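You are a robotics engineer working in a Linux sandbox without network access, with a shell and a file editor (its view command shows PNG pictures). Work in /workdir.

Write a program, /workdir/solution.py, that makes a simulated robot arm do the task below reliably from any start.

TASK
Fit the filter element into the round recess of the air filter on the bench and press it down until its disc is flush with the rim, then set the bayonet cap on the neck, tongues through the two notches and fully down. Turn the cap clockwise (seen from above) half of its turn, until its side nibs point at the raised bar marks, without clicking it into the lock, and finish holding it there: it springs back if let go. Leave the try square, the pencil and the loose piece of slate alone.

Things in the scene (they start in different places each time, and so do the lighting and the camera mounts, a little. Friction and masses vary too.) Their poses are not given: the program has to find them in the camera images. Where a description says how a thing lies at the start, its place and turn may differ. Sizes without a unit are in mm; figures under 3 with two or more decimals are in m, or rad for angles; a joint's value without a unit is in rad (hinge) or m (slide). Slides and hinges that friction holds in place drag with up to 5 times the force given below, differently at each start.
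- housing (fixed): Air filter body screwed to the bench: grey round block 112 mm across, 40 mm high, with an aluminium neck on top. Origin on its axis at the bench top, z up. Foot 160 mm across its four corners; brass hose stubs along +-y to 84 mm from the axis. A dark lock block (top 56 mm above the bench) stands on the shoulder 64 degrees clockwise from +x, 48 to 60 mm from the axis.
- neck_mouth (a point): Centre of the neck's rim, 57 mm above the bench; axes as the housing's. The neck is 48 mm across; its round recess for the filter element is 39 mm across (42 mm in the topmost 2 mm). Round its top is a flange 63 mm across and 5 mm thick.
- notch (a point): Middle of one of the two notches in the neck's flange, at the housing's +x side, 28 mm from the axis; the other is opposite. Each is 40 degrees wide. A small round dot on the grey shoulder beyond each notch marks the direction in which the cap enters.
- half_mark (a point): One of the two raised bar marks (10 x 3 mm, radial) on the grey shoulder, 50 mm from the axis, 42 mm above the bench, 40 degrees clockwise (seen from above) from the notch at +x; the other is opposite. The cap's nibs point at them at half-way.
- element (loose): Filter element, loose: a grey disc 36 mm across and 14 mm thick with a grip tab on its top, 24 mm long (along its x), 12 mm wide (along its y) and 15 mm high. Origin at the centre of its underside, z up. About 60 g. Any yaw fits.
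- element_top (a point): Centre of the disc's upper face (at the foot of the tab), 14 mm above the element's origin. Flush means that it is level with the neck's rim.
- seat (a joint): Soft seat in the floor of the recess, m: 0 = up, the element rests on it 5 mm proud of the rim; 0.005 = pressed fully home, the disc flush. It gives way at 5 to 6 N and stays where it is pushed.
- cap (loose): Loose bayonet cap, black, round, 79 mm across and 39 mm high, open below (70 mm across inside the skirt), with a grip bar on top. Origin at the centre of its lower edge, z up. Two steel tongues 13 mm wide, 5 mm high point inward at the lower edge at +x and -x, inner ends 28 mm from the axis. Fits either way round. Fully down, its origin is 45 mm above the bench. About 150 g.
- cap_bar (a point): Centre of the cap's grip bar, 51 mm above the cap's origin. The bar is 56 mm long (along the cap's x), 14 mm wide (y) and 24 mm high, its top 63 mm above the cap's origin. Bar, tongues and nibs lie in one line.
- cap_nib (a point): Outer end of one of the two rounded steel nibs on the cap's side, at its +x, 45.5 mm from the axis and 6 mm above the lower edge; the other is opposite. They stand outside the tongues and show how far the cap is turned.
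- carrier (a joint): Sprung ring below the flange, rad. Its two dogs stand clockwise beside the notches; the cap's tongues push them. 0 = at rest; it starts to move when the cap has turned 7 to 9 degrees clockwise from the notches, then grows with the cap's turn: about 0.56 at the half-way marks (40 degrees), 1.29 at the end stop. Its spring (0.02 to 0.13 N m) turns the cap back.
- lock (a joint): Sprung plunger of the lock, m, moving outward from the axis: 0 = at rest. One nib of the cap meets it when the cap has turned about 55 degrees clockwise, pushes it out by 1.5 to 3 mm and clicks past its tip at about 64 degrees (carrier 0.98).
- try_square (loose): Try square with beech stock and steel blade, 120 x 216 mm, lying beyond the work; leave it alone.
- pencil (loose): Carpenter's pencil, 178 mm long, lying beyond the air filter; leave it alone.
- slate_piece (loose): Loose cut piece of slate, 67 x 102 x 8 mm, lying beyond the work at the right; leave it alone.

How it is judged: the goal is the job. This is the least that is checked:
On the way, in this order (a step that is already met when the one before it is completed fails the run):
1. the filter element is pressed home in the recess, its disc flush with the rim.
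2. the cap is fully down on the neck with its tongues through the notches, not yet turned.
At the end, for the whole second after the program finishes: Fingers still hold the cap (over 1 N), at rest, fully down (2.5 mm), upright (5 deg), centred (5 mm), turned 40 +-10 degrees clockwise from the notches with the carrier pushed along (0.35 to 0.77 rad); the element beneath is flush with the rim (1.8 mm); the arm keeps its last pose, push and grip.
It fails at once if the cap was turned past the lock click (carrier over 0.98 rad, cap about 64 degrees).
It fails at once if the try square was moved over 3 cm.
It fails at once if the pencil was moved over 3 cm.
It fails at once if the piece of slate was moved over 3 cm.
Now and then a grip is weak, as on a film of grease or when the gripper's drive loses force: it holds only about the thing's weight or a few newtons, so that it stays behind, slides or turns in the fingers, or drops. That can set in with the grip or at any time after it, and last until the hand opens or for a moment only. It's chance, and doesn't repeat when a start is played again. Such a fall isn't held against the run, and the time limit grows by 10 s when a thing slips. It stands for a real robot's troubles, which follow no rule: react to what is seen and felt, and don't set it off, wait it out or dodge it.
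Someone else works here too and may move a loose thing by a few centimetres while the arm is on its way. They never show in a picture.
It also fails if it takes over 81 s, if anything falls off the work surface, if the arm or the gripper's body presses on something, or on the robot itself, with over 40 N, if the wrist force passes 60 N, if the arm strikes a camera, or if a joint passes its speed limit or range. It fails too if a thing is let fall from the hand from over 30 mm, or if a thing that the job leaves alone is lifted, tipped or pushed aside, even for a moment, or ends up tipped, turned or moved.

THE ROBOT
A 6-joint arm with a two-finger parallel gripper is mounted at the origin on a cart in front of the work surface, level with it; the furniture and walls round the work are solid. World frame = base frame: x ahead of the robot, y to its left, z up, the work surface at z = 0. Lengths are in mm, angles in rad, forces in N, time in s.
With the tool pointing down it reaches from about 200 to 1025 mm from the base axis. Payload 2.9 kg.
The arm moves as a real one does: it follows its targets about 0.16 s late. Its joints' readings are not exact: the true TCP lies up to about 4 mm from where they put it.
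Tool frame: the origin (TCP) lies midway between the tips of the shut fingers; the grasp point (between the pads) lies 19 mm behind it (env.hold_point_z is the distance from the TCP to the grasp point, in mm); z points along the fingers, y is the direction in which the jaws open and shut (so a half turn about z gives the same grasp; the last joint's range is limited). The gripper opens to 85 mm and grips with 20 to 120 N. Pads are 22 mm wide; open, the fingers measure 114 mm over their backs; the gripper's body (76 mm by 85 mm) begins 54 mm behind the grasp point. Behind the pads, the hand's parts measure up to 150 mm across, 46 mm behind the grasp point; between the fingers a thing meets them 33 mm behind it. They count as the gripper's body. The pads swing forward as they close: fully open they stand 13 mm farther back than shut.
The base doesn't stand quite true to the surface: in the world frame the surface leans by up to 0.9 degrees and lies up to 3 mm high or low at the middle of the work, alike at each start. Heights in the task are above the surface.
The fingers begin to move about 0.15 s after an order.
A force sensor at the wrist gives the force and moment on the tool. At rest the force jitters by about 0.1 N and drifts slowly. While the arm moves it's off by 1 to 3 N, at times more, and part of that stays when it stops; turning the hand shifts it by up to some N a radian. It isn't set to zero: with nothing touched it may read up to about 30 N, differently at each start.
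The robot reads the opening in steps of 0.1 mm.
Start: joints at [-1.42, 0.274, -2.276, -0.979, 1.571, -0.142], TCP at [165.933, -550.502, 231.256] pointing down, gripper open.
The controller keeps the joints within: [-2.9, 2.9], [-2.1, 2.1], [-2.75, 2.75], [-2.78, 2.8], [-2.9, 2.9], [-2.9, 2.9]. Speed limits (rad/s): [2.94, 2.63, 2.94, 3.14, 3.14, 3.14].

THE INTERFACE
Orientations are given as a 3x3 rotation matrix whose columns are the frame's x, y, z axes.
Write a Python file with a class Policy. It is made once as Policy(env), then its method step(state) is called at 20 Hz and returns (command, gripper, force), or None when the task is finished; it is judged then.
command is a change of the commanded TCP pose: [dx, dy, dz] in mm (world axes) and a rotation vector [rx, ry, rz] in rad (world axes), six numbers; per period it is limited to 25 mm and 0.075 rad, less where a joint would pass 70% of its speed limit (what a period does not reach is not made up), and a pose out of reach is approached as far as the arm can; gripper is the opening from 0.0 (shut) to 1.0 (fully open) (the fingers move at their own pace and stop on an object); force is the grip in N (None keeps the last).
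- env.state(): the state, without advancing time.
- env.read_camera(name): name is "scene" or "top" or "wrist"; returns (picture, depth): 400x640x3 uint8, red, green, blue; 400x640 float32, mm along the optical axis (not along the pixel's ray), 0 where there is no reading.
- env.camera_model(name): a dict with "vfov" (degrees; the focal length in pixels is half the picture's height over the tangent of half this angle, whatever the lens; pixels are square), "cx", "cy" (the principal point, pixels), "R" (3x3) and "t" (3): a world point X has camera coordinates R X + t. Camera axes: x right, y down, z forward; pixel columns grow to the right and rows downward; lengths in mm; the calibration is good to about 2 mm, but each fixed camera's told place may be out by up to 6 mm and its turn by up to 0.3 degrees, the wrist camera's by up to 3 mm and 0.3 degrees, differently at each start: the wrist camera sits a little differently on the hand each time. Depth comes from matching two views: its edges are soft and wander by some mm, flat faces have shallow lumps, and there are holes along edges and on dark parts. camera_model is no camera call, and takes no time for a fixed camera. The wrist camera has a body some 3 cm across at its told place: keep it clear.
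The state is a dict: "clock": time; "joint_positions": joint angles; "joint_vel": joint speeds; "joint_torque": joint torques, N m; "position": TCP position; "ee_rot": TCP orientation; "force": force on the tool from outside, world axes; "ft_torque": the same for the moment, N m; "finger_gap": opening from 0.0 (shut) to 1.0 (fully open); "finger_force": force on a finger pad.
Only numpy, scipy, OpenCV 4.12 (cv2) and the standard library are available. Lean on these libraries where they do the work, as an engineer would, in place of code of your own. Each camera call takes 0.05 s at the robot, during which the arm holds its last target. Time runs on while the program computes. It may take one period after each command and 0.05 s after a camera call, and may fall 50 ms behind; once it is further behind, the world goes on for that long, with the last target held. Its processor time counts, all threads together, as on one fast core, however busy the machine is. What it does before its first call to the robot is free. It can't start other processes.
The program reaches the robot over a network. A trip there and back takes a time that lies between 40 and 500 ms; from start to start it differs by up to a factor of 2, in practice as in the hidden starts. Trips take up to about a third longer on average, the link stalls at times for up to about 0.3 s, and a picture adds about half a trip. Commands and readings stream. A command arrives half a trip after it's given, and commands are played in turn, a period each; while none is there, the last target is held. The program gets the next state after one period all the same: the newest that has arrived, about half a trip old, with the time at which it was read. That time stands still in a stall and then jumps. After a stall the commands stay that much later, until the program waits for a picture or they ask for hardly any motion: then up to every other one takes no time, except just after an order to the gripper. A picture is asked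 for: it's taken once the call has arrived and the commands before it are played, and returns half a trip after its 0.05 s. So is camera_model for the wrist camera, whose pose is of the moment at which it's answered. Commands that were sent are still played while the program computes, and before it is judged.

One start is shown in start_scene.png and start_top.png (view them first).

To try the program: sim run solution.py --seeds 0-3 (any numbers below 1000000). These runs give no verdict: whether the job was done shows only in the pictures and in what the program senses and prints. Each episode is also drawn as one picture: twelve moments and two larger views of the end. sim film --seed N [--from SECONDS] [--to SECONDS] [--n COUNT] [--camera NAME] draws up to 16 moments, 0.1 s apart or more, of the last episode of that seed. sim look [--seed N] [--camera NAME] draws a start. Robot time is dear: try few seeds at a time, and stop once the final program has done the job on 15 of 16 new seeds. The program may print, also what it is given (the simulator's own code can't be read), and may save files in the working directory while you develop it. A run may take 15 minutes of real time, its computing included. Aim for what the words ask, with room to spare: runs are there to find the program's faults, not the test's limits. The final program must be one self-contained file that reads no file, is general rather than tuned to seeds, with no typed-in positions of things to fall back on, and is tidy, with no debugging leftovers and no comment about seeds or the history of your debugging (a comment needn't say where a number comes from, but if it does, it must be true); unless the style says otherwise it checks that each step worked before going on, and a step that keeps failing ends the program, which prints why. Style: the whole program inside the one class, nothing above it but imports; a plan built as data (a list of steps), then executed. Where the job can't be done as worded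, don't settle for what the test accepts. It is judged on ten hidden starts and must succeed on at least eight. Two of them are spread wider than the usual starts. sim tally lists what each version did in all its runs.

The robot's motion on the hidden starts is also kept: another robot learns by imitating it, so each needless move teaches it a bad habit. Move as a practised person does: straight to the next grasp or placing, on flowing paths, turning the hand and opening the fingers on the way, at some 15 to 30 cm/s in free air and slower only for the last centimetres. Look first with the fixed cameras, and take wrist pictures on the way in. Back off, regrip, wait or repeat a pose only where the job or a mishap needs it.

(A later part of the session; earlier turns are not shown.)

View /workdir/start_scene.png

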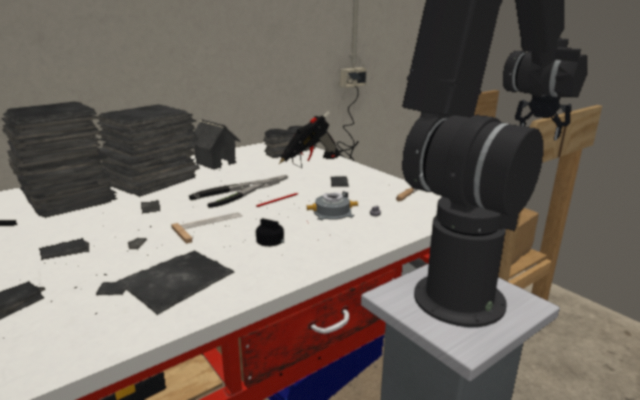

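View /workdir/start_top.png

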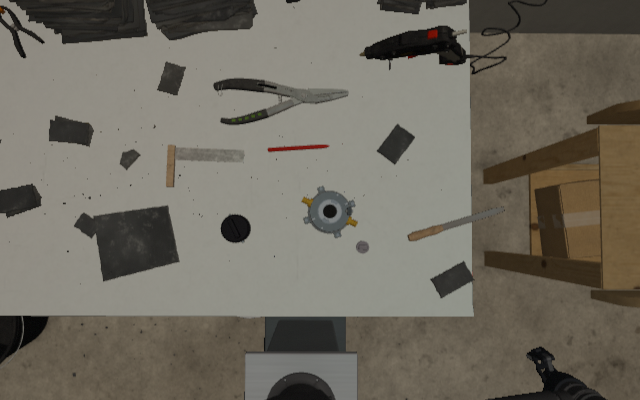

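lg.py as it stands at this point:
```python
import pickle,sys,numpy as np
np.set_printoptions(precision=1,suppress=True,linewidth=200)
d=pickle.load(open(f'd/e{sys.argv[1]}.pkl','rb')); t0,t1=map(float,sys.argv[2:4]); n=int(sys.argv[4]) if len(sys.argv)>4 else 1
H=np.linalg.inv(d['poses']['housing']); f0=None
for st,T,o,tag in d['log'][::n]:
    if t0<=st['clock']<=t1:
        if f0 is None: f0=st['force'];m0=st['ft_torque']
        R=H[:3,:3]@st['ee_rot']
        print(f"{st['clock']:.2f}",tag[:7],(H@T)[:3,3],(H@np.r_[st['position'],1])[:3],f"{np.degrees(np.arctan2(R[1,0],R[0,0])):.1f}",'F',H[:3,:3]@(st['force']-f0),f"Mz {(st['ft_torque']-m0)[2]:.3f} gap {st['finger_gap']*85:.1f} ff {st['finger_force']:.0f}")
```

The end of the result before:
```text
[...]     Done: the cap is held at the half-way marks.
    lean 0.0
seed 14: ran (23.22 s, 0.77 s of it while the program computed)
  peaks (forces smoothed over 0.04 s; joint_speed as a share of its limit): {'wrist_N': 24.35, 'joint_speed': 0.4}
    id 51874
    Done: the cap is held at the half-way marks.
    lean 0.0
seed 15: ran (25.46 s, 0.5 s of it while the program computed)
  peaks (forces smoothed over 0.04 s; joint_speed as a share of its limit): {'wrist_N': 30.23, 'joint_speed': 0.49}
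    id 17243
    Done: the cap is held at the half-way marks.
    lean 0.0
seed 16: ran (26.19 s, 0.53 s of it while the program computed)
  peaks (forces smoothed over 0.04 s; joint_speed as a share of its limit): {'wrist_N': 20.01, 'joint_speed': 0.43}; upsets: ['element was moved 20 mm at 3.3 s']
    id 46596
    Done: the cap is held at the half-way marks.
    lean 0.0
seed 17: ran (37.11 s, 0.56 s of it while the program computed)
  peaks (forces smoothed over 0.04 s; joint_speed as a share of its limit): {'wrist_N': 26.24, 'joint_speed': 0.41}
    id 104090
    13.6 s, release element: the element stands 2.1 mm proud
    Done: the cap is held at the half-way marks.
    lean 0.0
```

```bash
cd /workdir; cat > sh.sh <<'E'
awk -v s="seed $1: " 'index($0,"seed ")==1{p=index($0,s)==1} p' ${2:-o.txt}
E
for s in 11 12 17; do sh sh.sh $s; done; python3 - <<'E'
import pickle,numpy as np
for k in (34699,17243):
    d=pickle.load(open(f'd/e{k}.pkl','rb')); f0=d['log'][0][0]['force']
    l=max(d['log'],key=lambda l:np.linalg.norm(l[0]['force']-f0)); print(k,l[0]['clock'],l[3],l[0]['force']-f0)
E
python3 lg.py 62643 14.2 16.6 1; python3 lg.py 104090 10.5 13.6 2
```

```text
seed 11: ran (28.37 s, 0.94 s of it while the program computed)
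  peaks (forces smoothed over 0.04 s; joint_speed as a share of its limit): {'wrist_N': 26.94, 'joint_speed': 0.31}
  printed:
    id 62643
    [0.0] survey
    [0.0] find element
        locate [ 530.8 -237.4   -7.8] [0.6 0.6 1.8] 0.13s 0.9527212754260582
    [3.0] grip element
    [4.7] bring element
        locate_in_hand [ 0.5 -0.2 18.7] [-0.  -0.2  0.1] 0.08s 0.987111892208553
        locate_housing [487.6   1.4  -3.7] [  0.2   0.7 -26.6] 0.17s 0.987111892208553
    [7.0] lower element
        -> [ 0.3  0.3 43. ] [-6.6 -1.5 22.1]
    [11.0] release_element
        -> 0.014900664808337183
    [11.6] find cap
        locate [450.1 284.8   0.5] [  0.1   0.6 -33.9] 0.12s 0.9315556258901725
    [13.7] grip cap
    [15.4] bring cap
    16.1 s, bring cap: the cap slipped out of the fingers
    [16.1] find cap
        locate [448.6 281.9   0.4] [  0.1   0.6 -33.2] 0.11s 0.9332745914770907
    [17.3] grip cap
    [18.9] bring cap
        locate_in_hand [-0.4  0.1 45.5] [-0.1 -0.1  0. ] 0.06s 0.9526274127747671
        locate_housing [487.3   1.2  -3.6] [  0.2   0.9 -26.4] 0.07s 0.9526274127747671
    [21.0] lower cap
        -> [-0.8  0.8 44.8] [-2.1 -0.9  6.2]
    [24.6] turn_cap
        locate_in_hand [-0.5 -0.  45.5] [ 0.  -0.3  0.7] 0.06s 0.9572697347990808
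        -> (np.float64(-0.7914092242290611), array([ 0.53, -0.45, 44.81]))
    Done: the cap is held at the half-way marks.
    lean 0.0
seed 12: ran (25.77 s, 0.68 s of it while the program computed)
  peaks (forces smoothed over 0.04 s; joint_speed as a share of its limit): {'wrist_N': 53.87, 'joint_speed': 0.32}
  printed:
    id 34699
    [0.0] survey
    [0.0] find element
        locate [557.6 238.5   1.2] [ -0.1   0.6 -81.1] 0.11s 0.9577316881071147
    [4.8] grip element
    [6.4] bring element
        locate_in_hand [ 0.4 -0.6 19. ] [ 0.  -0.3 -0.4] 0.07s 0.981721502160186
        locate_housing [453.7 -38.3  -2.3] [  0.7   0.7 -18.2] 0.17s 0.981721502160186
    [9.3] lower element
        -> [ 0.7  0.5 43.2] [-3.6  0.1 20.6]
    [13.1] release_element
        -> 0.0073950748785449605
    [13.8] find cap
        locate [ 595.3 -176.6   -5.4] [  0.6   0.7 -29.3] 0.12s 0.9418505338078291
    [15.5] grip cap
    [17.1] bring cap
        locate_in_hand [-0.5 -0.1 45.2] [ 0.  -0.4 -0.1] 0.07s 0.9570548328872845
        locate_housing [453.5 -37.6  -2.3] [  0.6   0.5 -18.1] 0.11s 0.9570548328872845
    [18.9] lower cap
        -> [-0.3 -0.1 45.1] [-0.8 -2.6 10. ]
    [22.6] turn_cap
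        locate_in_hand [-0.8 -0.2 45.1] [-0.  -0.5 -0. ] 0.07s 0.9603137978772497
        -> (np.float64(0.007632564626271262), array([-0.56,  1.07, 45.05]))
    Done: the cap is held at the half-way marks.
    lean 0.0
seed 17: ran (37.11 s, 0.56 s of it while the program computed)
  peaks (forces smoothed over 0.04 s; joint_speed as a share of its limit): {'wrist_N': 26.24, 'joint_speed': 0.41}
  printed:
    id 104090
    [0.0] survey
    [0.0] find element
        locate [ 394.4 -251.2   -5.3] [0.7 0.2 5.6] 0.12s 0.9474927802572853
    [3.2] grip element
    [5.0] bring element
        locate_in_hand [ 0.4 -0.6 19.4] [-0.  -0.   0.3] 0.06s 0.9817826935588809
        locate_housing [633.6 -66.5  -3.4] [ 0.4  0.5 -7.1] 0.12s 0.9817826935588809
    [7.2] lower element
        locate_in_hand [ 3.4 -0.4 13. ] [0.  1.1 0.1] 0.06s 0.9848178137651822
        -> [-2.2  0.4 39. ] [ 2.7 -3.8  8.7]
    [12.8] release_element
    13.6 s, release element: the element stands 2.1 mm proud
    [13.6] grip element
    [14.8] bring element
    [14.8] lower element
        -> [-0.5  1.3 43. ] [ 1.9 -0.5 14.2]
    [21.7] release_element
        -> -0.07434216165739826
    [22.4] find cap
        locate [428.1 260.    2.6] [ 0.5  0.4 -3.4] 0.13s 0.9436343852013057
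    [24.8] grip cap
    [26.4] bring cap
        locate_in_hand [ 0.2 -0.4 45.5] [-0.1 -0.  -0.3] 0.08s 0.9645534239613772
        locate_housing [633.5 -66.4  -3.3] [ 0.5  0.4 -7.2] 0.09s 0.9645534239613772
    [28.8] lower cap
        -> [ 1.9 -1.2 45. ] [ 1.6 -0.4  9.4]
    [33.6] turn_cap
        locate_in_hand [-0.5 -0.1 45.3] [-0.2 -0.7 -0. ] 0.08s 0.9631873859786292
        -> (np.float64(-0.10360482651526362), array([ 0.21, -1.42, 44.94]))
    Done: the cap is held at the half-way marks.
    lean 0.0
34699 24.05 turn_cap [-4.17808227  6.53948948 53.72516924]
17243 23.9417 turn_cap [-2.20175673 -1.09727483 30.10544282]
14.25 grip ca [-166.4  237.5   82.5] [-178.8  238.7  101.4] -8.3 F [0. 0. 0.] Mz 0.000 gap 40.0 ff 0
14.30 grip ca [-164.   237.5   79. ] [-176.6  238.8   98.6] -8.1 F [-0.1  0.1 -0.4] Mz 0.005 gap 40.0 ff 0
14.34 grip ca [-161.9  237.6   75.3] [-174.4  238.4   95.3] -8.0 F [-0.5  0.  -1.3] Mz -0.001 gap 40.0 ff 0
14.39 grip ca [-160.5  237.6   71.3] [-171.6  237.8   90.9] -7.8 F [ 0.5 -0.8 -0.8] Mz -0.004 gap 40.0 ff 0
14.45 grip ca [-159.9  237.6   67.1] [-168.8  237.5   85.8] -7.7 F [-0.1  0.1 -0.7] Mz -0.007 gap 40.0 ff 0
14.50 grip ca [-159.7  237.6   62.9] [-166.3  237.2   81.9] -7.7 F [ 1.1 -0.9 -0.8] Mz 0.001 gap 40.0 ff 0
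14.55 grip ca [-159.6  237.6   58.7] [-163.9  237.1   78.4] -7.6 F [ 0.9 -1.9 -0.7] Mz 0.002 gap 40.0 ff 0
14.59 grip ca [-159.6  237.6   54.8] [-162.1  237.2   75.5] -7.6 F [ 0.9 -0.  -0.2] Mz -0.003 gap 40.0 ff 0
14.65 grip ca [-159.6  237.6   51.5] [-160.4  237.3   71.2] -7.6 F [ 0.4 -0.1 -0.2] Mz -0.000 gap 40.0 ff 0
14.69 grip ca [-159.6  237.6   49. ] [-159.6  237.4   67.9] -7.6 F [-0.4  0.2  0.2] Mz 0.002 gap 40.0 ff 0
14.74 grip ca [-159.6  237.7   47.3] [-159.3  237.3   63.7] -7.6 F [-0.8  0.5 -1.1] Mz 0.003 gap 40.0 ff 0
14.79 grip ca [-159.5  237.7   46.4] [-159.4  237.1   59.4] -7.6 F [ 0.3 -0.2 -0.5] Mz -0.005 gap 40.0 ff 0
14.84 grip ca [-159.5  237.7   46. ] [-159.6  236.9   55.2] -7.5 F [-0.6  1.2 -0.4] Mz -0.003 gap 40.0 ff 0
14.90 grip ca [-159.5  237.7   46. ] [-159.8  236.6   51.1] -7.5 F [-0.4  0.7 -0.8] Mz -0.002 gap 40.0 ff 0
14.95 grip ca [-159.5  237.7   46. ] [-159.9  236.5   48.4] -7.5 F [ 1.  -0.2 -0.5] Mz -0.001 gap 40.0 ff 0
14.99 grip ca [-159.5  237.7   46. ] [-159.9  236.5   46.9] -7.5 F [ 0.4 -0.7 -1.2] Mz -0.004 gap 40.0 ff 0
15.04 grip ca [-159.5  237.7   46. ] [-159.8  236.6   46. ] -7.5 F [ 0.4 -0.9 -1.2] Mz -0.006 gap 40.0 ff 0
15.09 grip ca [-159.5  237.7   46. ] [-159.6  236.8   45.8] -7.5 F [ 0.3 -0.3 -0.9] Mz 0.007 gap 40.0 ff 0
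15.14 grip ca [-159.5  237.7   46. ] [-159.5  237.    46.1] -7.5 F [ 0.4 -0.7 -0.3] Mz 0.001 gap 40.0 ff 0
15.19 grip ca [-159.5  237.7   46. ] [-159.4  237.1   46.2] -7.5 F [ 0.1 -0.4 -0.7] Mz -0.002 gap 35.3 ff 0
15.25 grip ca [-159.5  237.7   46. ] [-159.3  237.2   46.3] -7.5 F [ 0.4 -0.3 -0.8] Mz -0.000 gap 26.7 ff 0
15.29 grip ca [-159.5  237.7   46. ] [-159.3  237.2   46.3] -7.5 F [ 0.5 -0.5 -0.7] Mz 0.004 gap 20.6 ff 0
15.34 grip ca [-159.5  237.7   46. ] [-159.3  237.3   46.4] -7.5 F [-2.9 -3.8 15.7] Mz 0.124 gap 13.2 ff 25
15.39 bring c [-159.5  237.6   46. ] [-159.3  237.3   46.5] -7.5 F [-0.  -0.6  0.3] Mz -0.003 gap 13.1 ff 36
15.44 bring c [-159.5  237.6   46.6] [-159.2  237.3   46.5] -7.5 F [ 0.3 -0.7  0.1] Mz 0.014 gap 13.1 ff 36
15.49 bring c [-159.4  237.4   48.3] [-159.3  237.3   46.5] -7.5 F [ 0.2 -0.6  0.1] Mz 0.010 gap 13.1 ff 36
15.54 bring c [-159.2  237.    51.4] [-159.3  237.3   46.5] -7.5 F [-0.2 -0.2  0. ] Mz 0.015 gap 13.1 ff 36
15.59 bring c [-158.8  236.3   56.2] [-159.3  237.3   46.5] -7.5 F [ 0.1 -0.4  0.1] Mz 0.014 gap 13.1 ff 36
15.64 bring c [-157.8  234.7   62.8] [-159.3  237.3   46.5] -7.5 F [ 0.6 -0.4 -1. ] Mz -0.008 gap 13.8 ff 6
15.70 bring c [-155.5  231.2   70.4] [-159.2  237.3   46.6] -7.5 F [ 0.5 -0.5 -0.6] Mz -0.003 gap 13.8 ff 4
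15.75 bring c [-151.   224.4   76.9] [-159.5  236.9   46.9] -7.5 F [ 0.5 -0.9 -1.2] Mz -0.006 gap 13.8 ff 4
15.80 bring c [-144.8  215.1   81.3] [-159.1  236.6   49.1] -7.4 F [ 0.1 -0.6 -1.8] Mz -0.003 gap 13.8 ff 4
15.84 bring c [-137.7  204.6   84.4] [-157.8  236.5   53.2] -7.4 F [-0.6 -1.  -0.6] Mz 0.005 gap 13.8 ff 2
15.89 bring c [-130.3  193.6   87.2] [-155.5  235.5   60.2] -7.3 F [ 0.  -0.7 -0.4] Mz -0.003 gap 13.8 ff 1
15.94 bring c [-122.9  182.5   89.8] [-152.   232.7   68.1] -7.2 F [ 0.6  1.  -1.5] Mz 0.003 gap 11.6 ff 0
15.99 bring c [-122.9  182.5   89.8] [-147.2  227.3   75.8] -7.0 F [ 1.1  0.6 -0.7] Mz -0.003 gap 3.6 ff 0
16.04 bring c [-122.9  182.5   89.8] [-141.3  219.5   81.9] -6.8 F [ 1.  2. -0.] Mz 0.007 gap 0.1 ff 0
16.10 find ca [-122.9  182.6   89.8] [-133.6  208.2   86.9] -6.5 F [ 0.2  1.4 -1. ] Mz 0.003 gap 0.0 ff 0
16.15 find ca [-123.4  183.1   90. ] [-127.6  198.2   89.4] -6.4 F [ 1.7 -1.3 -0.7] Mz 0.004 gap 0.0 ff 0
16.19 find ca [-124.6  184.4   90.4] [-124.1  192.    90.6] -6.5 F [ 0.4 -1.2  0.6] Mz 0.002 gap 0.0 ff 0
16.24 find ca [-126.9  186.8   91.2] [-121.8  187.4   91.1] -6.5 F [ 2.2 -2.1 -1. ] Mz -0.005 gap 4.7 ff 0
16.29 find ca [-130.3  190.4   92.3] [-120.9  185.4   91.1] -6.5 F [ 1.4 -0.9 -0.1] Mz 0.007 gap 12.0 ff 0
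16.35 find ca [-134.7  195.1   93.7] [-121.3  184.6   90.5] -6.4 F [ 0.8 -0.3 -0.1] Mz -0.002 gap 20.7 ff 0
16.39 find ca [-139.8  200.6   95.4] [-121.6  184.4   90.1] -6.4 F [ 1.1 -0.2 -0.7] Mz 0.005 gap 26.9 ff 0
16.45 find ca [-145.4  206.5   97.2] [-123.2  185.    90. ] -6.2 F [ 0.3 -0.3 -1.1] Mz 0.009 gap 35.6 ff 0
16.49 find ca [-151.   212.5   99.1] [-125.5  186.4   90.4] -6.1 F [ 0.7 -2.1 -1. ] Mz 0.005 gap 39.6 ff 0
16.54 find ca [-156.2  218.   100.8] [-129.7  189.2   91.1] -6.3 F [ 1.4 -2.2 -0.8] Mz 0.007 gap 40.0 ff 0
16.60 find ca [-160.5  222.7  102.2] [-136.4  193.6   92.4] -6.4 F [ 0.5 -0.8 -0.6] Mz -0.001 gap 40.0 ff 0
10.57 lower e [-1.  -0.6 61.6] [-1.3 -0.3 62.7] 0.5 F [0. 0. 0.] Mz 0.000 gap 11.2 ff 28
10.68 lower e [-0.8 -0.6 61.4] [-1.4 -0.3 62.2] 0.5 F [-0.7  0.1 -0.1] Mz -0.005 gap 11.2 ff 28
10.78 lower e [-0.7 -0.7 61.2] [-1.5 -0.3 61.9] 0.5 F [-0.5  0.3 -0.3] Mz -0.010 gap 11.2 ff 28
10.88 lower e [-0.5 -0.7 61. ] [-1.5 -0.3 61.6] 0.5 F [-0.5 -0.  -0.3] Mz -0.002 gap 11.2 ff 28
10.98 lower e [-0.3 -0.8 60.8] [-1.7 -0.3 61.2] 0.5 F [-0.3  0.1 -0.2] Mz -0.004 gap 11.2 ff 28
11.08 lower e [-0.1 -0.8 60.6] [-1.7 -0.3 61.1] 0.5 F [-1.4 -0.3  4.8] Mz -0.001 gap 11.3 ff 29
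11.18 lower e [ 0.  -0.9 60.4] [-1.7 -0.3 60.9] 0.5 F [ 0.4 -0.5  4.8] Mz -0.014 gap 11.3 ff 28
11.28 lower e [ 0.1 -0.9 60.2] [-1.8 -0.3 60.6] 0.5 F [ 1.2 -0.8  4.8] Mz -0.003 gap 11.3 ff 28
11.38 lower e [ 0.1 -1.  60. ] [-1.9 -0.3 60.3] 0.5 F [ 1.6 -1.4  4.6] Mz -0.009 gap 11.3 ff 28
11.48 lower e [ 0.2 -1.  59.8] [-2.  -0.3 60. ] 0.5 F [ 1.6 -1.1  4.8] Mz -0.013 gap 11.3 ff 28
11.58 lower e [ 0.2 -1.1 59.6] [-2.  -0.3 59.7] 0.5 F [ 1.6 -1.3  4.8] Mz -0.012 gap 11.3 ff 28
11.68 lower e [ 0.2 -1.1 59.4] [-2.1 -0.3 59.5] 0.5 F [ 1.4 -1.4  4.8] Mz -0.010 gap 11.3 ff 28
11.78 lower e [ 0.3 -1.2 59.2] [-2.1 -0.3 59.2] 0.5 F [ 1.9 -1.3  4.9] Mz -0.005 gap 11.3 ff 28
11.88 lower e [ 0.3 -1.3 59. ] [-2.2 -0.2 59. ] 0.5 F [ 2.1 -1.5  4.8] Mz 0.004 gap 11.3 ff 28
11.98 lower e [ 0.4 -1.3 58.8] [-2.2 -0.2 58.7] 0.5 F [ 2.  -1.5  5.1] Mz 0.001 gap 11.3 ff 28
12.08 lower e [ 0.4 -1.4 59.1] [-2.3 -0.2 58.5] 0.5 F [ 2.2 -1.7  5.3] Mz -0.014 gap 11.3 ff 28
12.18 lower e [ 0.4 -1.4 59.1] [-2.4 -0.2 58.3] 0.5 F [ 1.6 -1.6  4.9] Mz -0.002 gap 11.3 ff 28
12.28 lower e [ 0.4 -1.4 59.1] [-2.4 -0.2 58.3] 0.5 F [ 1.7 -1.3  4.8] Mz 0.005 gap 11.3 ff 28
12.38 lower e [ 0.4 -1.4 59.1] [-2.4 -0.2 58.3] 0.5 F [ 1.7 -1.4  4.9] Mz -0.007 gap 11.3 ff 28
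12.47 lower e [ 0.4 -1.4 59.1] [-2.3 -0.2 58.3] 0.5 F [ 1.7 -1.4  5. ] Mz -0.008 gap 11.3 ff 28
12.57 lower e [ 0.4 -1.4 59.1] [-2.4 -0.2 58.3] 0.5 F [ 1.8 -1.5  4.8] Mz -0.003 gap 11.3 ff 28
12.68 lower e [ 0.4 -1.4 59.1] [-2.4 -0.2 58.2] 0.5 F [ 1.7 -1.4  4.9] Mz -0.006 gap 11.3 ff 28
12.89 release [ 0.4 -1.4 60.1] [-2.3 -0.2 58.3] 0.5 F [ 1.6 -1.5  4.9] Mz -0.001 gap 11.3 ff 28
13.00 release [ 0.4 -1.4 60.1] [-2.4 -0.2 58.2] 0.5 F [ 1.7 -1.5  4.8] Mz -0.008 gap 11.3 ff 28
13.10 release [ 0.4 -1.4 60.1] [-2.5 -0.2 58.2] 0.5 F [-0.9  1.7 -2.3] Mz 0.003 gap 18.4 ff 0
13.19 release [ 0.4 -1.4 60.1] [-2.4 -0.2 58.2] 0.5 F [-0.7  2.  -2.7] Mz 0.004 gap 29.7 ff 0
13.30 release [ 0.4 -1.4 60.1] [-1.7 -0.3 58.6] 0.5 F [-0.8  1.9 -2.5] Mz 0.007 gap 30.0 ff 0
13.40 release [ 0.4 -1.4 60.1] [-0.5 -0.4 59.1] 0.5 F [-0.8  1.8 -2.9] Mz -0.009 gap 30.0 ff 0
```

```bash
cd /workdir; python3 lg.py 34699 21.6 26 1; python3 lg.py 104090 14.7 22 4; python3 lg.py 104090 7.2 10.6 3;  python3 - <<'E'
import pickle,numpy as np
np.set_printoptions(precision=4,suppress=True,linewidth=200)
d=pickle.load(open('d/e34699.pkl','rb'))
L=[l for l in d['log'] if l[0]['clock']>21.6]
for l in L[::3]: print(round(l[0]['clock'],2),(l[0]['joint_positions']-L[0][0]['joint_positions'])*1e3, l[0]['joint_torque'].round(1))
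E
```

```text
21.60 lower c [ 0.1  0.4 93. ] [-0.  -0.1 95.4] -0.1 F [0. 0. 0.] Mz 0.000 gap 13.0 ff 36
21.65 lower c [ 0.1  0.4 92.6] [-0.  -0.1 95. ] -0.1 F [0.1 0.2 0.5] Mz -0.003 gap 13.0 ff 36
21.70 lower c [ 0.1  0.4 92.2] [-0.  -0.1 94.6] -0.1 F [0.2 0.1 0.5] Mz -0.010 gap 13.0 ff 36
21.75 lower c [ 0.1  0.4 91.8] [-0.  -0.1 94.2] -0.1 F [0.2 0.3 0.3] Mz 0.005 gap 13.0 ff 36
21.80 lower c [ 0.1  0.4 91.4] [-0.1 -0.1 93.8] -0.1 F [0.  0.3 0.4] Mz 0.014 gap 13.0 ff 36
21.85 lower c [ 0.2  0.4 91. ] [-0.1 -0.1 93.4] -0.1 F [0.1 0.7 0.5] Mz 0.007 gap 13.0 ff 36
21.90 lower c [ 0.2  0.4 90.7] [-0.1 -0.1 93. ] -0.1 F [0.3 0.6 0.3] Mz -0.007 gap 13.0 ff 36
21.95 lower c [ 0.2  0.4 90.5] [-0.1 -0.1 92.6] -0.1 F [0.6 1.  0.7] Mz -0.002 gap 13.0 ff 36
22.00 lower c [ 0.2  0.4 90.3] [-0.1 -0.1 92.2] -0.1 F [-0.   0.9  0.8] Mz 0.005 gap 13.0 ff 36
22.05 lower c [ 0.3  0.4 90.2] [-0.2 -0.1 91.8] -0.1 F [0.5 0.9 0.1] Mz 0.005 gap 13.0 ff 36
22.10 lower c [ 0.3  0.5 90.1] [-0.2 -0.1 91.4] -0.1 F [ 0.3  1.  -0. ] Mz -0.000 gap 13.0 ff 36
22.14 lower c [ 0.3  0.5 90. ] [-0.2 -0.1 91.1] -0.1 F [0.3 0.8 0.3] Mz -0.005 gap 13.0 ff 36
22.20 lower c [ 0.4  0.5 89.9] [-0.3 -0.1 90.7] -0.1 F [0.  0.7 0.4] Mz 0.004 gap 13.0 ff 36
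22.25 lower c [ 0.4  0.5 89.8] [-0.3 -0.1 90.5] -0.1 F [0.1 0.7 0.3] Mz 0.005 gap 13.0 ff 36
22.30 lower c [ 0.4  0.5 89.7] [-0.3 -0.1 90.4] -0.1 F [0.3 0.7 1.2] Mz 0.010 gap 13.0 ff 36
22.35 lower c [ 0.5  0.5 89.6] [-0.3 -0.1 90.4] -0.1 F [-0.2  0.4  2.1] Mz 0.016 gap 13.0 ff 36
22.39 lower c [ 0.5  0.5 89.5] [-0.2 -0.1 90.4] -0.1 F [-0.3  0.3  2.6] Mz 0.027 gap 13.0 ff 36
22.45 lower c [ 0.5  0.5 89.4] [-0.2 -0.1 90.4] -0.1 F [-0.2 -0.2  4.3] Mz 0.020 gap 13.0 ff 36
22.50 lower c [ 0.6  0.5 89.3] [-0.2 -0.1 90.3] -0.1 F [-0.1 -0.6  5.8] Mz 0.027 gap 13.0 ff 37
22.55 lower c [ 0.6  0.5 89.6] [-0.1 -0.1 90.3] -0.1 F [ 0.1 -1.3  8.1] Mz 0.029 gap 13.0 ff 37
22.60 turn_ca [ 0.6  0.5 89.6] [-0.1 -0.1 90.3] -0.1 F [-0.3 -1.8 10.6] Mz 0.024 gap 13.0 ff 37
22.65 turn_ca [ 0.6  0.5 89.7] [-0.  -0.1 90.2] -0.1 F [-2.5 -1.6 14.4] Mz 0.028 gap 13.0 ff 38
22.70 turn_ca [ 0.6  0.5 89.7] [ 0.  -0.1 90.2] -0.1 F [-4.1 -0.9 17.1] Mz 0.030 gap 13.0 ff 38
22.75 turn_ca [ 0.5  0.5 89.8] [ 0.  -0.1 90.2] -0.1 F [-4.2 -1.2 17.2] Mz 0.027 gap 13.0 ff 38
22.80 turn_ca [ 0.5  0.4 89.8] [ 0.  -0.1 90.2] -0.1 F [-4.1 -1.2 17.3] Mz 0.058 gap 13.0 ff 38
22.85 turn_ca [ 0.5  0.4 89.8] [ 0.  -0.1 90.2] -0.3 F [-1.  -0.1 15.4] Mz 0.116 gap 13.0 ff 38
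22.90 turn_ca [ 0.5  0.4 89.9] [ 0.  -0.1 90.2] -0.6 F [ 0.3 -0.1 14.5] Mz 0.097 gap 13.0 ff 38
22.95 turn_ca [ 0.6  0.4 89.9] [ 0.  -0.1 90.2] -1.3 F [ 0.3  0.1 14.6] Mz 0.093 gap 13.0 ff 38
23.00 turn_ca [ 0.6  0.4 89.9] [ 0.  -0.1 90.2] -2.3 F [ 1.1 -0.1 15.2] Mz 0.107 gap 13.0 ff 38
23.05 turn_ca [ 0.6  0.4 90. ] [ 0.  -0.1 90.2] -3.7 F [ 0.1 -0.3 15. ] Mz 0.121 gap 13.0 ff 38
23.10 turn_ca [ 0.6  0.4 90. ] [ 0.  -0.1 90.2] -5.3 F [-0.4  0.  15.2] Mz 0.134 gap 13.0 ff 38
23.15 turn_ca [ 0.7  0.4 90.1] [ 0.  -0.1 90.2] -7.1 F [-0.7 -0.8 15.2] Mz 0.159 gap 13.0 ff 38
23.20 turn_ca [ 0.7  0.3 90.1] [ 0.  -0.1 90.2] -9.0 F [-0.7 -1.5 15.4] Mz 0.191 gap 13.0 ff 38
23.25 turn_ca [ 0.7  0.3 90.1] [ 0.  -0.1 90.2] -10.9 F [-0.5 -0.1 15.4] Mz 0.204 gap 13.0 ff 38
23.30 turn_ca [ 0.7  0.3 90.2] [ 0.  -0.  90.2] -12.9 F [-0.1 -1.7 16.1] Mz 0.211 gap 13.0 ff 38
23.35 turn_ca [ 0.7  0.2 90.2] [-0.   0.1 90.2] -14.8 F [-0.2 -1.8 16.6] Mz 0.247 gap 13.0 ff 38
23.40 turn_ca [ 0.7  0.2 90.3] [-0.   0.2 90.2] -16.8 F [-1.4 -1.5 15.5] Mz 0.253 gap 13.0 ff 38
23.45 turn_ca [ 0.8  0.1 90.3] [-0.1  0.3 90.2] -18.8 F [-1.1 -0.7 16.1] Mz 0.269 gap 13.0 ff 38
23.50 turn_ca [ 0.8  0.1 90.3] [-0.1  0.3 90.2] -20.8 F [-0.9 -2.  15.6] Mz 0.270 gap 13.0 ff 38
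23.55 turn_ca [ 0.8  0.  90.4] [-0.1  0.4 90.2] -22.8 F [-0.5 -0.8 15.5] Mz 0.302 gap 13.0 ff 38
23.60 turn_ca [ 0.8 -0.  90.4] [-0.1  0.4 90.2] -24.8 F [-0.4 -1.5 15.9] Mz 0.309 gap 13.0 ff 38
23.65 turn_ca [ 0.8 -0.1 90.5] [-0.1  0.4 90.2] -26.8 F [-0.4 -2.  17.1] Mz 0.342 gap 13.0 ff 38
23.70 turn_ca [ 0.8 -0.1 90.6] [-0.1  0.4 90.2] -28.8 F [-0.2 -2.2 25.4] Mz 0.393 gap 13.0 ff 39
23.75 turn_ca [ 0.8 -0.2 90.7] [-0.1  0.4 90.2] -30.8 F [-0.7 -1.8 25.5] Mz 0.396 gap 13.0 ff 39
23.80 turn_ca [ 0.8 -0.3 90.8] [-0.1  0.4 90.2] -32.7 F [-1.  -1.6 34.5] Mz 0.488 gap 13.0 ff 41
23.85 turn_ca [ 0.8 -0.3 90.9] [-0.1  0.4 90.2] -34.6 F [-0.9 -1.4 34.4] Mz 0.500 gap 13.0 ff 41
23.89 turn_ca [ 0.8 -0.3 91. ] [-0.1  0.4 90.2] -36.0 F [-4.3  3.4 41.9] Mz 0.542 gap 13.0 ff 42
23.95 turn_ca [ 0.8 -0.3 91. ] [-0.2  0.5 90.1] -37.5 F [-7.2  5.8 48.4] Mz 0.611 gap 13.0 ff 43
24.00 turn_ca [ 0.8 -0.3 91. ] [-0.2  0.5 90.1] -38.5 F [-6.7  5.7 48. ] Mz 0.606 gap 13.0 ff 42
24.05 turn_ca [ 0.8 -0.3 91. ] [-0.2  0.5 90.1] -39.1 F [-5.9  6.3 55.7] Mz 0.675 gap 13.0 ff 44
24.10 turn_ca [ 0.8 -0.3 91. ] [-0.2  0.5 90.1] -39.5 F [-6.3  5.8 55.4] Mz 0.666 gap 13.0 ff 44
24.15 turn_ca [ 0.8 -0.3 91. ] [-0.2  0.5 90.1] -39.7 F [-5.5  6.1 51.4] Mz 0.651 gap 13.0 ff 43
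24.20 turn_ca [ 0.8 -0.3 91. ] [-0.2  0.5 90.1] -39.9 F [-1.4  6.2 47.5] Mz 0.611 gap 13.0 ff 42
24.25 turn_ca [ 0.8 -0.3 91. ] [-0.3  0.5 90.1] -39.9 F [ 0.7  6.2 43.2] Mz 0.570 gap 13.0 ff 42
14.72 grip el [ 0.3 -0.  64. ] [ 0.9 -2.  64.8] -0.0 F [0. 0. 0.] Mz 0.000 gap 10.1 ff 52
14.79 lower e [ 0.3 -0.2 64. ] [ 0.9 -1.8 64.7] 0.0 F [ 0.5 -5.2 -1.9] Mz 0.017 gap 10.1 ff 52
15.12 lower e [ 0.6 -0.9 64.4] [ 0.9 -1.8 64.7] 0.0 F [ 0.5 -5.6 -1.6] Mz 0.019 gap 10.1 ff 52
15.31 lower e [ 0.8 -1.7 64.7] [ 0.9 -1.8 64.7] 0.0 F [ 0.7 -5.6 -1.7] Mz 0.026 gap 10.1 ff 52
15.52 lower e [ 0.9 -1.8 64.7] [ 0.9 -1.8 64.7] 0.0 F [ 0.6 -5.6 -1.5] Mz 0.010 gap 10.1 ff 52
15.72 lower e [ 0.9 -1.9 64. ] [ 0.9 -1.8 64.7] 0.0 F [ 0.6 -5.6 -2. ] Mz 0.012 gap 10.1 ff 52
15.92 lower e [ 0.9 -1.9 63.2] [ 0.9 -1.8 64.7] 0.0 F [ 0.5 -5.8 -1.7] Mz 0.015 gap 10.1 ff 52
16.12 lower e [ 0.9 -2.  62.5] [ 0.9 -1.8 64.7] 0.0 F [ 0.5 -5.6 -1.6] Mz 0.009 gap 10.1 ff 52
16.32 lower e [ 0.8 -2.1 61.7] [ 0.9 -1.8 64.8] 0.0 F [ 0.7 -5.6 -1.6] Mz 0.000 gap 10.1 ff 52
16.52 lower e [ 0.8 -2.1 61.4] [ 0.9 -1.7 64.8] 0.0 F [ 0.8 -2.8 -7.5] Mz 0.022 gap 10.1 ff 51
16.72 lower e [ 0.7 -2.1 61.4] [ 1.9 -1.8 65.8] 0.0 F [-2.7  1.8 -7.5] Mz 0.007 gap 10.1 ff 51
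16.92 lower e [ 0.6 -1.9 61.4] [ 1.9 -1.8 64.7] 0.0 F [-3.6  3.4  1.3] Mz 0.021 gap 10.1 ff 52
17.12 lower e [ 0.5 -1.7 61.2] [ 1.8 -1.8 64.6] 0.0 F [-3.1  3.4  0.8] Mz 0.023 gap 10.1 ff 52
17.31 lower e [ 0.3 -1.5 61.2] [ 1.8 -1.8 64.6] 0.0 F [-3.1  3.5  0.9] Mz 0.025 gap 10.1 ff 52
17.52 lower e [ 0.2 -1.3 61.2] [ 1.9 -1.8 64.7] 0.0 F [-3.8  3.3 -3.8] Mz 0.019 gap 10.1 ff 52
17.72 lower e [-0.  -1.1 61.2] [ 1.9 -1.8 64.7] 0.0 F [-3.8  3.4 -3.7] Mz 0.010 gap 10.1 ff 52
17.92 lower e [-0.2 -0.9 61.2] [ 1.9 -1.8 64.7] 0.0 F [-3.9  3.3 -3.9] Mz 0.009 gap 10.1 ff 52
18.12 lower e [-0.3 -0.8 61.2] [ 1.9 -1.8 64.7] 0.0 F [-4.2  2.4 -7.9] Mz -0.009 gap 10.1 ff 51
18.32 lower e [-0.5 -0.6 61.2] [ 1.9 -1.8 64.7] 0.0 F [-4.   2.5 -7.9] Mz -0.014 gap 10.1 ff 51
18.51 lower e [-0.7 -0.4 61.2] [ 1.9 -1.8 64.7] 0.0 F [-4.2  2.5 -7.9] Mz -0.003 gap 10.1 ff 51
18.71 lower e [-0.9 -0.2 61.2] [ 2.1 -1.8 64.9] 0.0 F [-4.9  3.6 -9.5] Mz -0.005 gap 10.1 ff 51
18.92 lower e [-1.1 -0.  61.2] [ 2.1 -1.8 64.9] 0.0 F [-5.   3.6 -9.6] Mz 0.004 gap 10.1 ff 51
19.11 lower e [-1.3  0.2 61.2] [ 2.2 -1.8 65. ] 0.0 F [ -6.    4.1 -10.1] Mz -0.007 gap 10.1 ff 51
19.32 lower e [-1.6  0.4 61.2] [ 2.3 -1.8 65.1] 0.0 F [ -6.8   4.4 -10. ] Mz -0.003 gap 10.1 ff 51
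19.52 lower e [-1.8  0.7 61.2] [ 2.2 -1.8 65.1] -0.1 F [ -6.5   4.5 -10.6] Mz -0.001 gap 10.1 ff 51
19.72 lower e [-2.   0.8 61.2] [ 2.2 -1.5 65.3] -0.0 F [-3.1  0.4 -9.6] Mz 0.015 gap 10.1 ff 51
19.92 lower e [-2.2  0.7 61.2] [ 1.5 -1.  65.2] -0.1 F [ 1.1 -3.  -8.8] Mz 0.027 gap 10.1 ff 51
20.11 lower e [-2.1  0.7 61. ] [ 0.6 -0.5 64. ] -0.1 F [ 4.9 -4.7 -0.5] Mz 0.009 gap 10.1 ff 52
20.31 lower e [-2.   0.6 60.7] [ 0.6 -0.5 64. ] -0.1 F [ 4.5 -4.6 -0.3] Mz 0.006 gap 10.1 ff 52
20.52 lower e [-1.9  0.5 60.7] [ 0.6 -0.5 64. ] -0.1 F [ 4.9 -4.6 -0.4] Mz 0.014 gap 10.1 ff 52
20.72 lower e [-1.8  0.5 60.7] [ 0.6 -0.5 64. ] -0.1 F [ 4.7 -4.6 -0.4] Mz 0.007 gap 10.1 ff 52
20.92 lower e [-1.6  0.4 60.7] [ 0.6 -0.5 64. ] -0.1 F [ 4.8 -4.6 -0.3] Mz 0.017 gap 10.1 ff 52
21.12 lower e [-1.5  0.4 60.7] [ 0.6 -0.5 64. ] -0.1 F [ 5.  -4.8 -0.1] Mz 0.005 gap 10.1 ff 52
21.32 lower e [-1.4  0.3 60.3] [ 0.2 -0.5 63. ] -0.1 F [ 5.4 -3.8 -0.3] Mz 0.020 gap 10.1 ff 52
21.51 lower e [-1.3  0.3 59.9] [ 0.1 -0.5 62.7] -0.1 F [ 6.1 -3.3  1.1] Mz 0.023 gap 10.1 ff 52
21.72 release [-1.2  0.1 61.1] [ 0.3 -0.5 62.6] -0.1 F [ 2.1 -3.1  8.2] Mz 0.024 gap 10.1 ff 53
21.92 release [-1.2  0.1 61.1] [ 0.2 -0.5 62.5] -0.1 F [ 2.9 -2.8 -0.3] Mz 0.031 gap 11.6 ff 16
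7.43 lower e [-1.  -3.  94.4] [-1.2 -4.  95.5] 2.2 F [0. 0. 0.] Mz 0.000 gap 11.0 ff 28
7.58 lower e [-0.6 -1.9 91.2] [-1.1 -3.7 95.3] 2.1 F [-0.1 -0.3  0. ] Mz -0.014 gap 11.0 ff 28
7.73 lower e [-0.1 -0.6 85.9] [-1.  -2.4 93.6] 1.6 F [-0.9 -0.9  0. ] Mz -0.015 gap 11.0 ff 28
7.88 lower e [-0.1 -0.6 81.6] [-1.2 -0.2 88.7] 0.9 F [ 0.6  0.1 -1. ] Mz -0.010 gap 11.0 ff 28
8.03 lower e [-0.1 -0.6 80.2] [-0.7 -0.2 83.4] 0.5 F [ 0.5 -0.4 -0. ] Mz -0.012 gap 11.0 ff 28
8.18 lower e [-0.  -0.7 79.4] [-0.8 -0.6 80.2] 0.5 F [ 0.1 -0.3  0.4] Mz -0.011 gap 11.0 ff 28
8.32 lower e [ 0.1 -0.7 78.2] [-0.3 -0.7 80.2] 0.4 F [-0.3 -0.4  0.4] Mz -0.016 gap 11.0 ff 28
8.47 lower e [ 0.1 -0.6 77. ] [-0.1 -0.8 79.6] 0.4 F [-0.7 -0.   0.2] Mz -0.019 gap 11.0 ff 28
8.63 lower e [-0.  -0.6 75.8] [ 0.5 -1.  78.4] 0.4 F [-0.7 -0.6  0.4] Mz -0.036 gap 11.0 ff 28
8.78 lower e [-0.1 -0.5 74.6] [ 0.4 -1.  77.2] 0.4 F [-0.5  0.2  0.1] Mz -0.028 gap 11.0 ff 28
8.93 lower e [-0.3 -0.4 73.4] [ 0.4 -1.  76. ] 0.4 F [-0.4 -0.2  0.1] Mz -0.029 gap 11.0 ff 28
9.08 lower e [-0.4 -0.3 72.2] [ 0.4 -1.  74.9] 0.4 F [ 0.2 -0.4  0.3] Mz -0.012 gap 11.0 ff 28
9.23 lower e [-0.5 -0.2 71. ] [ 0.4 -1.  73.7] 0.4 F [-0.2  0.5  0.4] Mz -0.037 gap 11.0 ff 28
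9.38 lower e [-0.6 -0.2 69.8] [ 0.4 -1.  72.6] 0.4 F [-0.1 -0.5  0.5] Mz -0.021 gap 11.0 ff 28
9.53 lower e [-0.8 -0.2 68.6] [ 0.4 -0.5 71.4] 0.5 F [-0.4 -0.3  0.1] Mz -0.031 gap 11.0 ff 28
9.68 lower e [-0.9 -0.2 67.4] [ 0.3 -0.4 70.3] 0.5 F [-0.5 -0.3  0. ] Mz -0.021 gap 11.0 ff 28
9.83 lower e [-1.  -0.3 66.2] [ 0.3 -0.4 69.1] 0.5 F [-0.1 -0.7  0. ] Mz -0.023 gap 11.0 ff 28
9.98 lower e [-1.1 -0.3 65. ] [ 0.2 -0.4 68. ] 0.5 F [-0.4 -0.2  0.5] Mz -0.023 gap 11.0 ff 28
10.13 lower e [-1.2 -0.4 63.8] [ 0.3 -0.4 67. ] 0.5 F [-0.5  0.   3.9] Mz -0.032 gap 11.0 ff 28
10.28 lower e [-1.3 -0.4 62.6] [ 0.2 -0.4 65.8] 0.5 F [ 0.1 -0.   3.9] Mz -0.033 gap 11.1 ff 28
10.43 lower e [-1.2 -0.5 61.9] [-0.9 -0.3 64.1] 0.5 F [-0.  -1.6  3.6] Mz -0.025 gap 11.1 ff 28
10.57 lower e [-1.  -0.6 61.6] [-1.3 -0.3 62.7] 0.5 F [ 0.7 -2.2  3.7] Mz -0.015 gap 11.2 ff 28
21.65 [0. 0. 0. 0. 0. 0.] [ 15.    3.7 -12.4 -13.3  -1.2   1.8]
21.8 [ 0.008   5.7293  0.0039 -5.5951 -0.0043  0.1269] [ 15.    3.5 -11.1 -13.3  -1.    1.9]
21.95 [ -0.0068  11.4302   0.0225 -11.1148  -0.0111   0.1882] [ 15.    3.2  -9.2 -13.3  -0.7   1.9]
22.1 [  0.0016  16.8649   0.008  -16.1632  -0.0067   0.2475] [ 15.3  -0.3  -6.8 -13.2  -0.5   1.8]
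22.25 [ -0.0012  20.296    0.0145 -19.1345   0.0025   0.3111] [ 15.6  -1.9  -3.6 -13.2  -0.2   1.9]
22.39 [  0.0029  21.4698   0.0233 -20.6841  -0.0076   0.3366] [ 16.1   2.5   0.2 -12.8   0.    1.9]
22.55 [ -0.0169  22.5492   0.0408 -22.255   -0.0371   0.3336] [ 16.9   5.1   5.3 -11.5   0.3   1.9]
22.7 [ -0.0048  23.5464   0.0271 -23.8977  -0.0274   0.3425] [17.2  2.   6.6 -9.8  0.3  1.9]
22.85 [  0.0018  23.5532   0.0574 -23.9278  -0.0167   3.5323] [17.2 -3.9  6.7 -8.6  0.3  2.2]
23.0 [ -0.0062  23.5591   0.0743 -23.9263  -0.0216  39.1037] [ 17.6 -10.    6.3  -7.6   0.1   2.7]
23.15 [ -0.001   23.5553   0.0703 -23.9243  -0.0403 122.2611] [ 19.1 -17.4   7.5  -5.6  -0.3   2.6]
23.3 [  0.2044  23.5573   0.0714 -23.9198  -0.0591 223.2682] [ 16.5 -26.    9.   -2.9  -0.7   2.6]
23.45 [  0.9452  23.5535   0.0615 -23.9277  -0.0525 327.5694] [ 15.7 -35.6  10.6   0.1  -1.1   2.6]
23.6 [  1.1587  23.5476   0.0683 -23.9355  -0.058  432.285 ] [ 15.8 -46.   12.    3.4  -1.5   2.6]
23.75 [  1.1708  23.5273   0.1039 -23.7302  -0.0472 536.681 ] [ 15.5 -56.8  13.2   6.2  -1.9   2.7]
23.89 [  1.2324  23.4631   0.1122 -23.4525   0.0501 627.302 ] [ 15.  -69.   14.    8.3  -2.2   2.3]
24.05 [  1.253   23.4344   0.1448 -23.1591   0.1274 682.9463] [ 14.  -82.8  14.3  11.4  -2.4   2.2]
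24.2 [  1.2388  22.9372   0.1806 -22.3097   0.1274 695.4836] [ 14.1 -75.2  14.2  10.6  -2.4   2.2]
```

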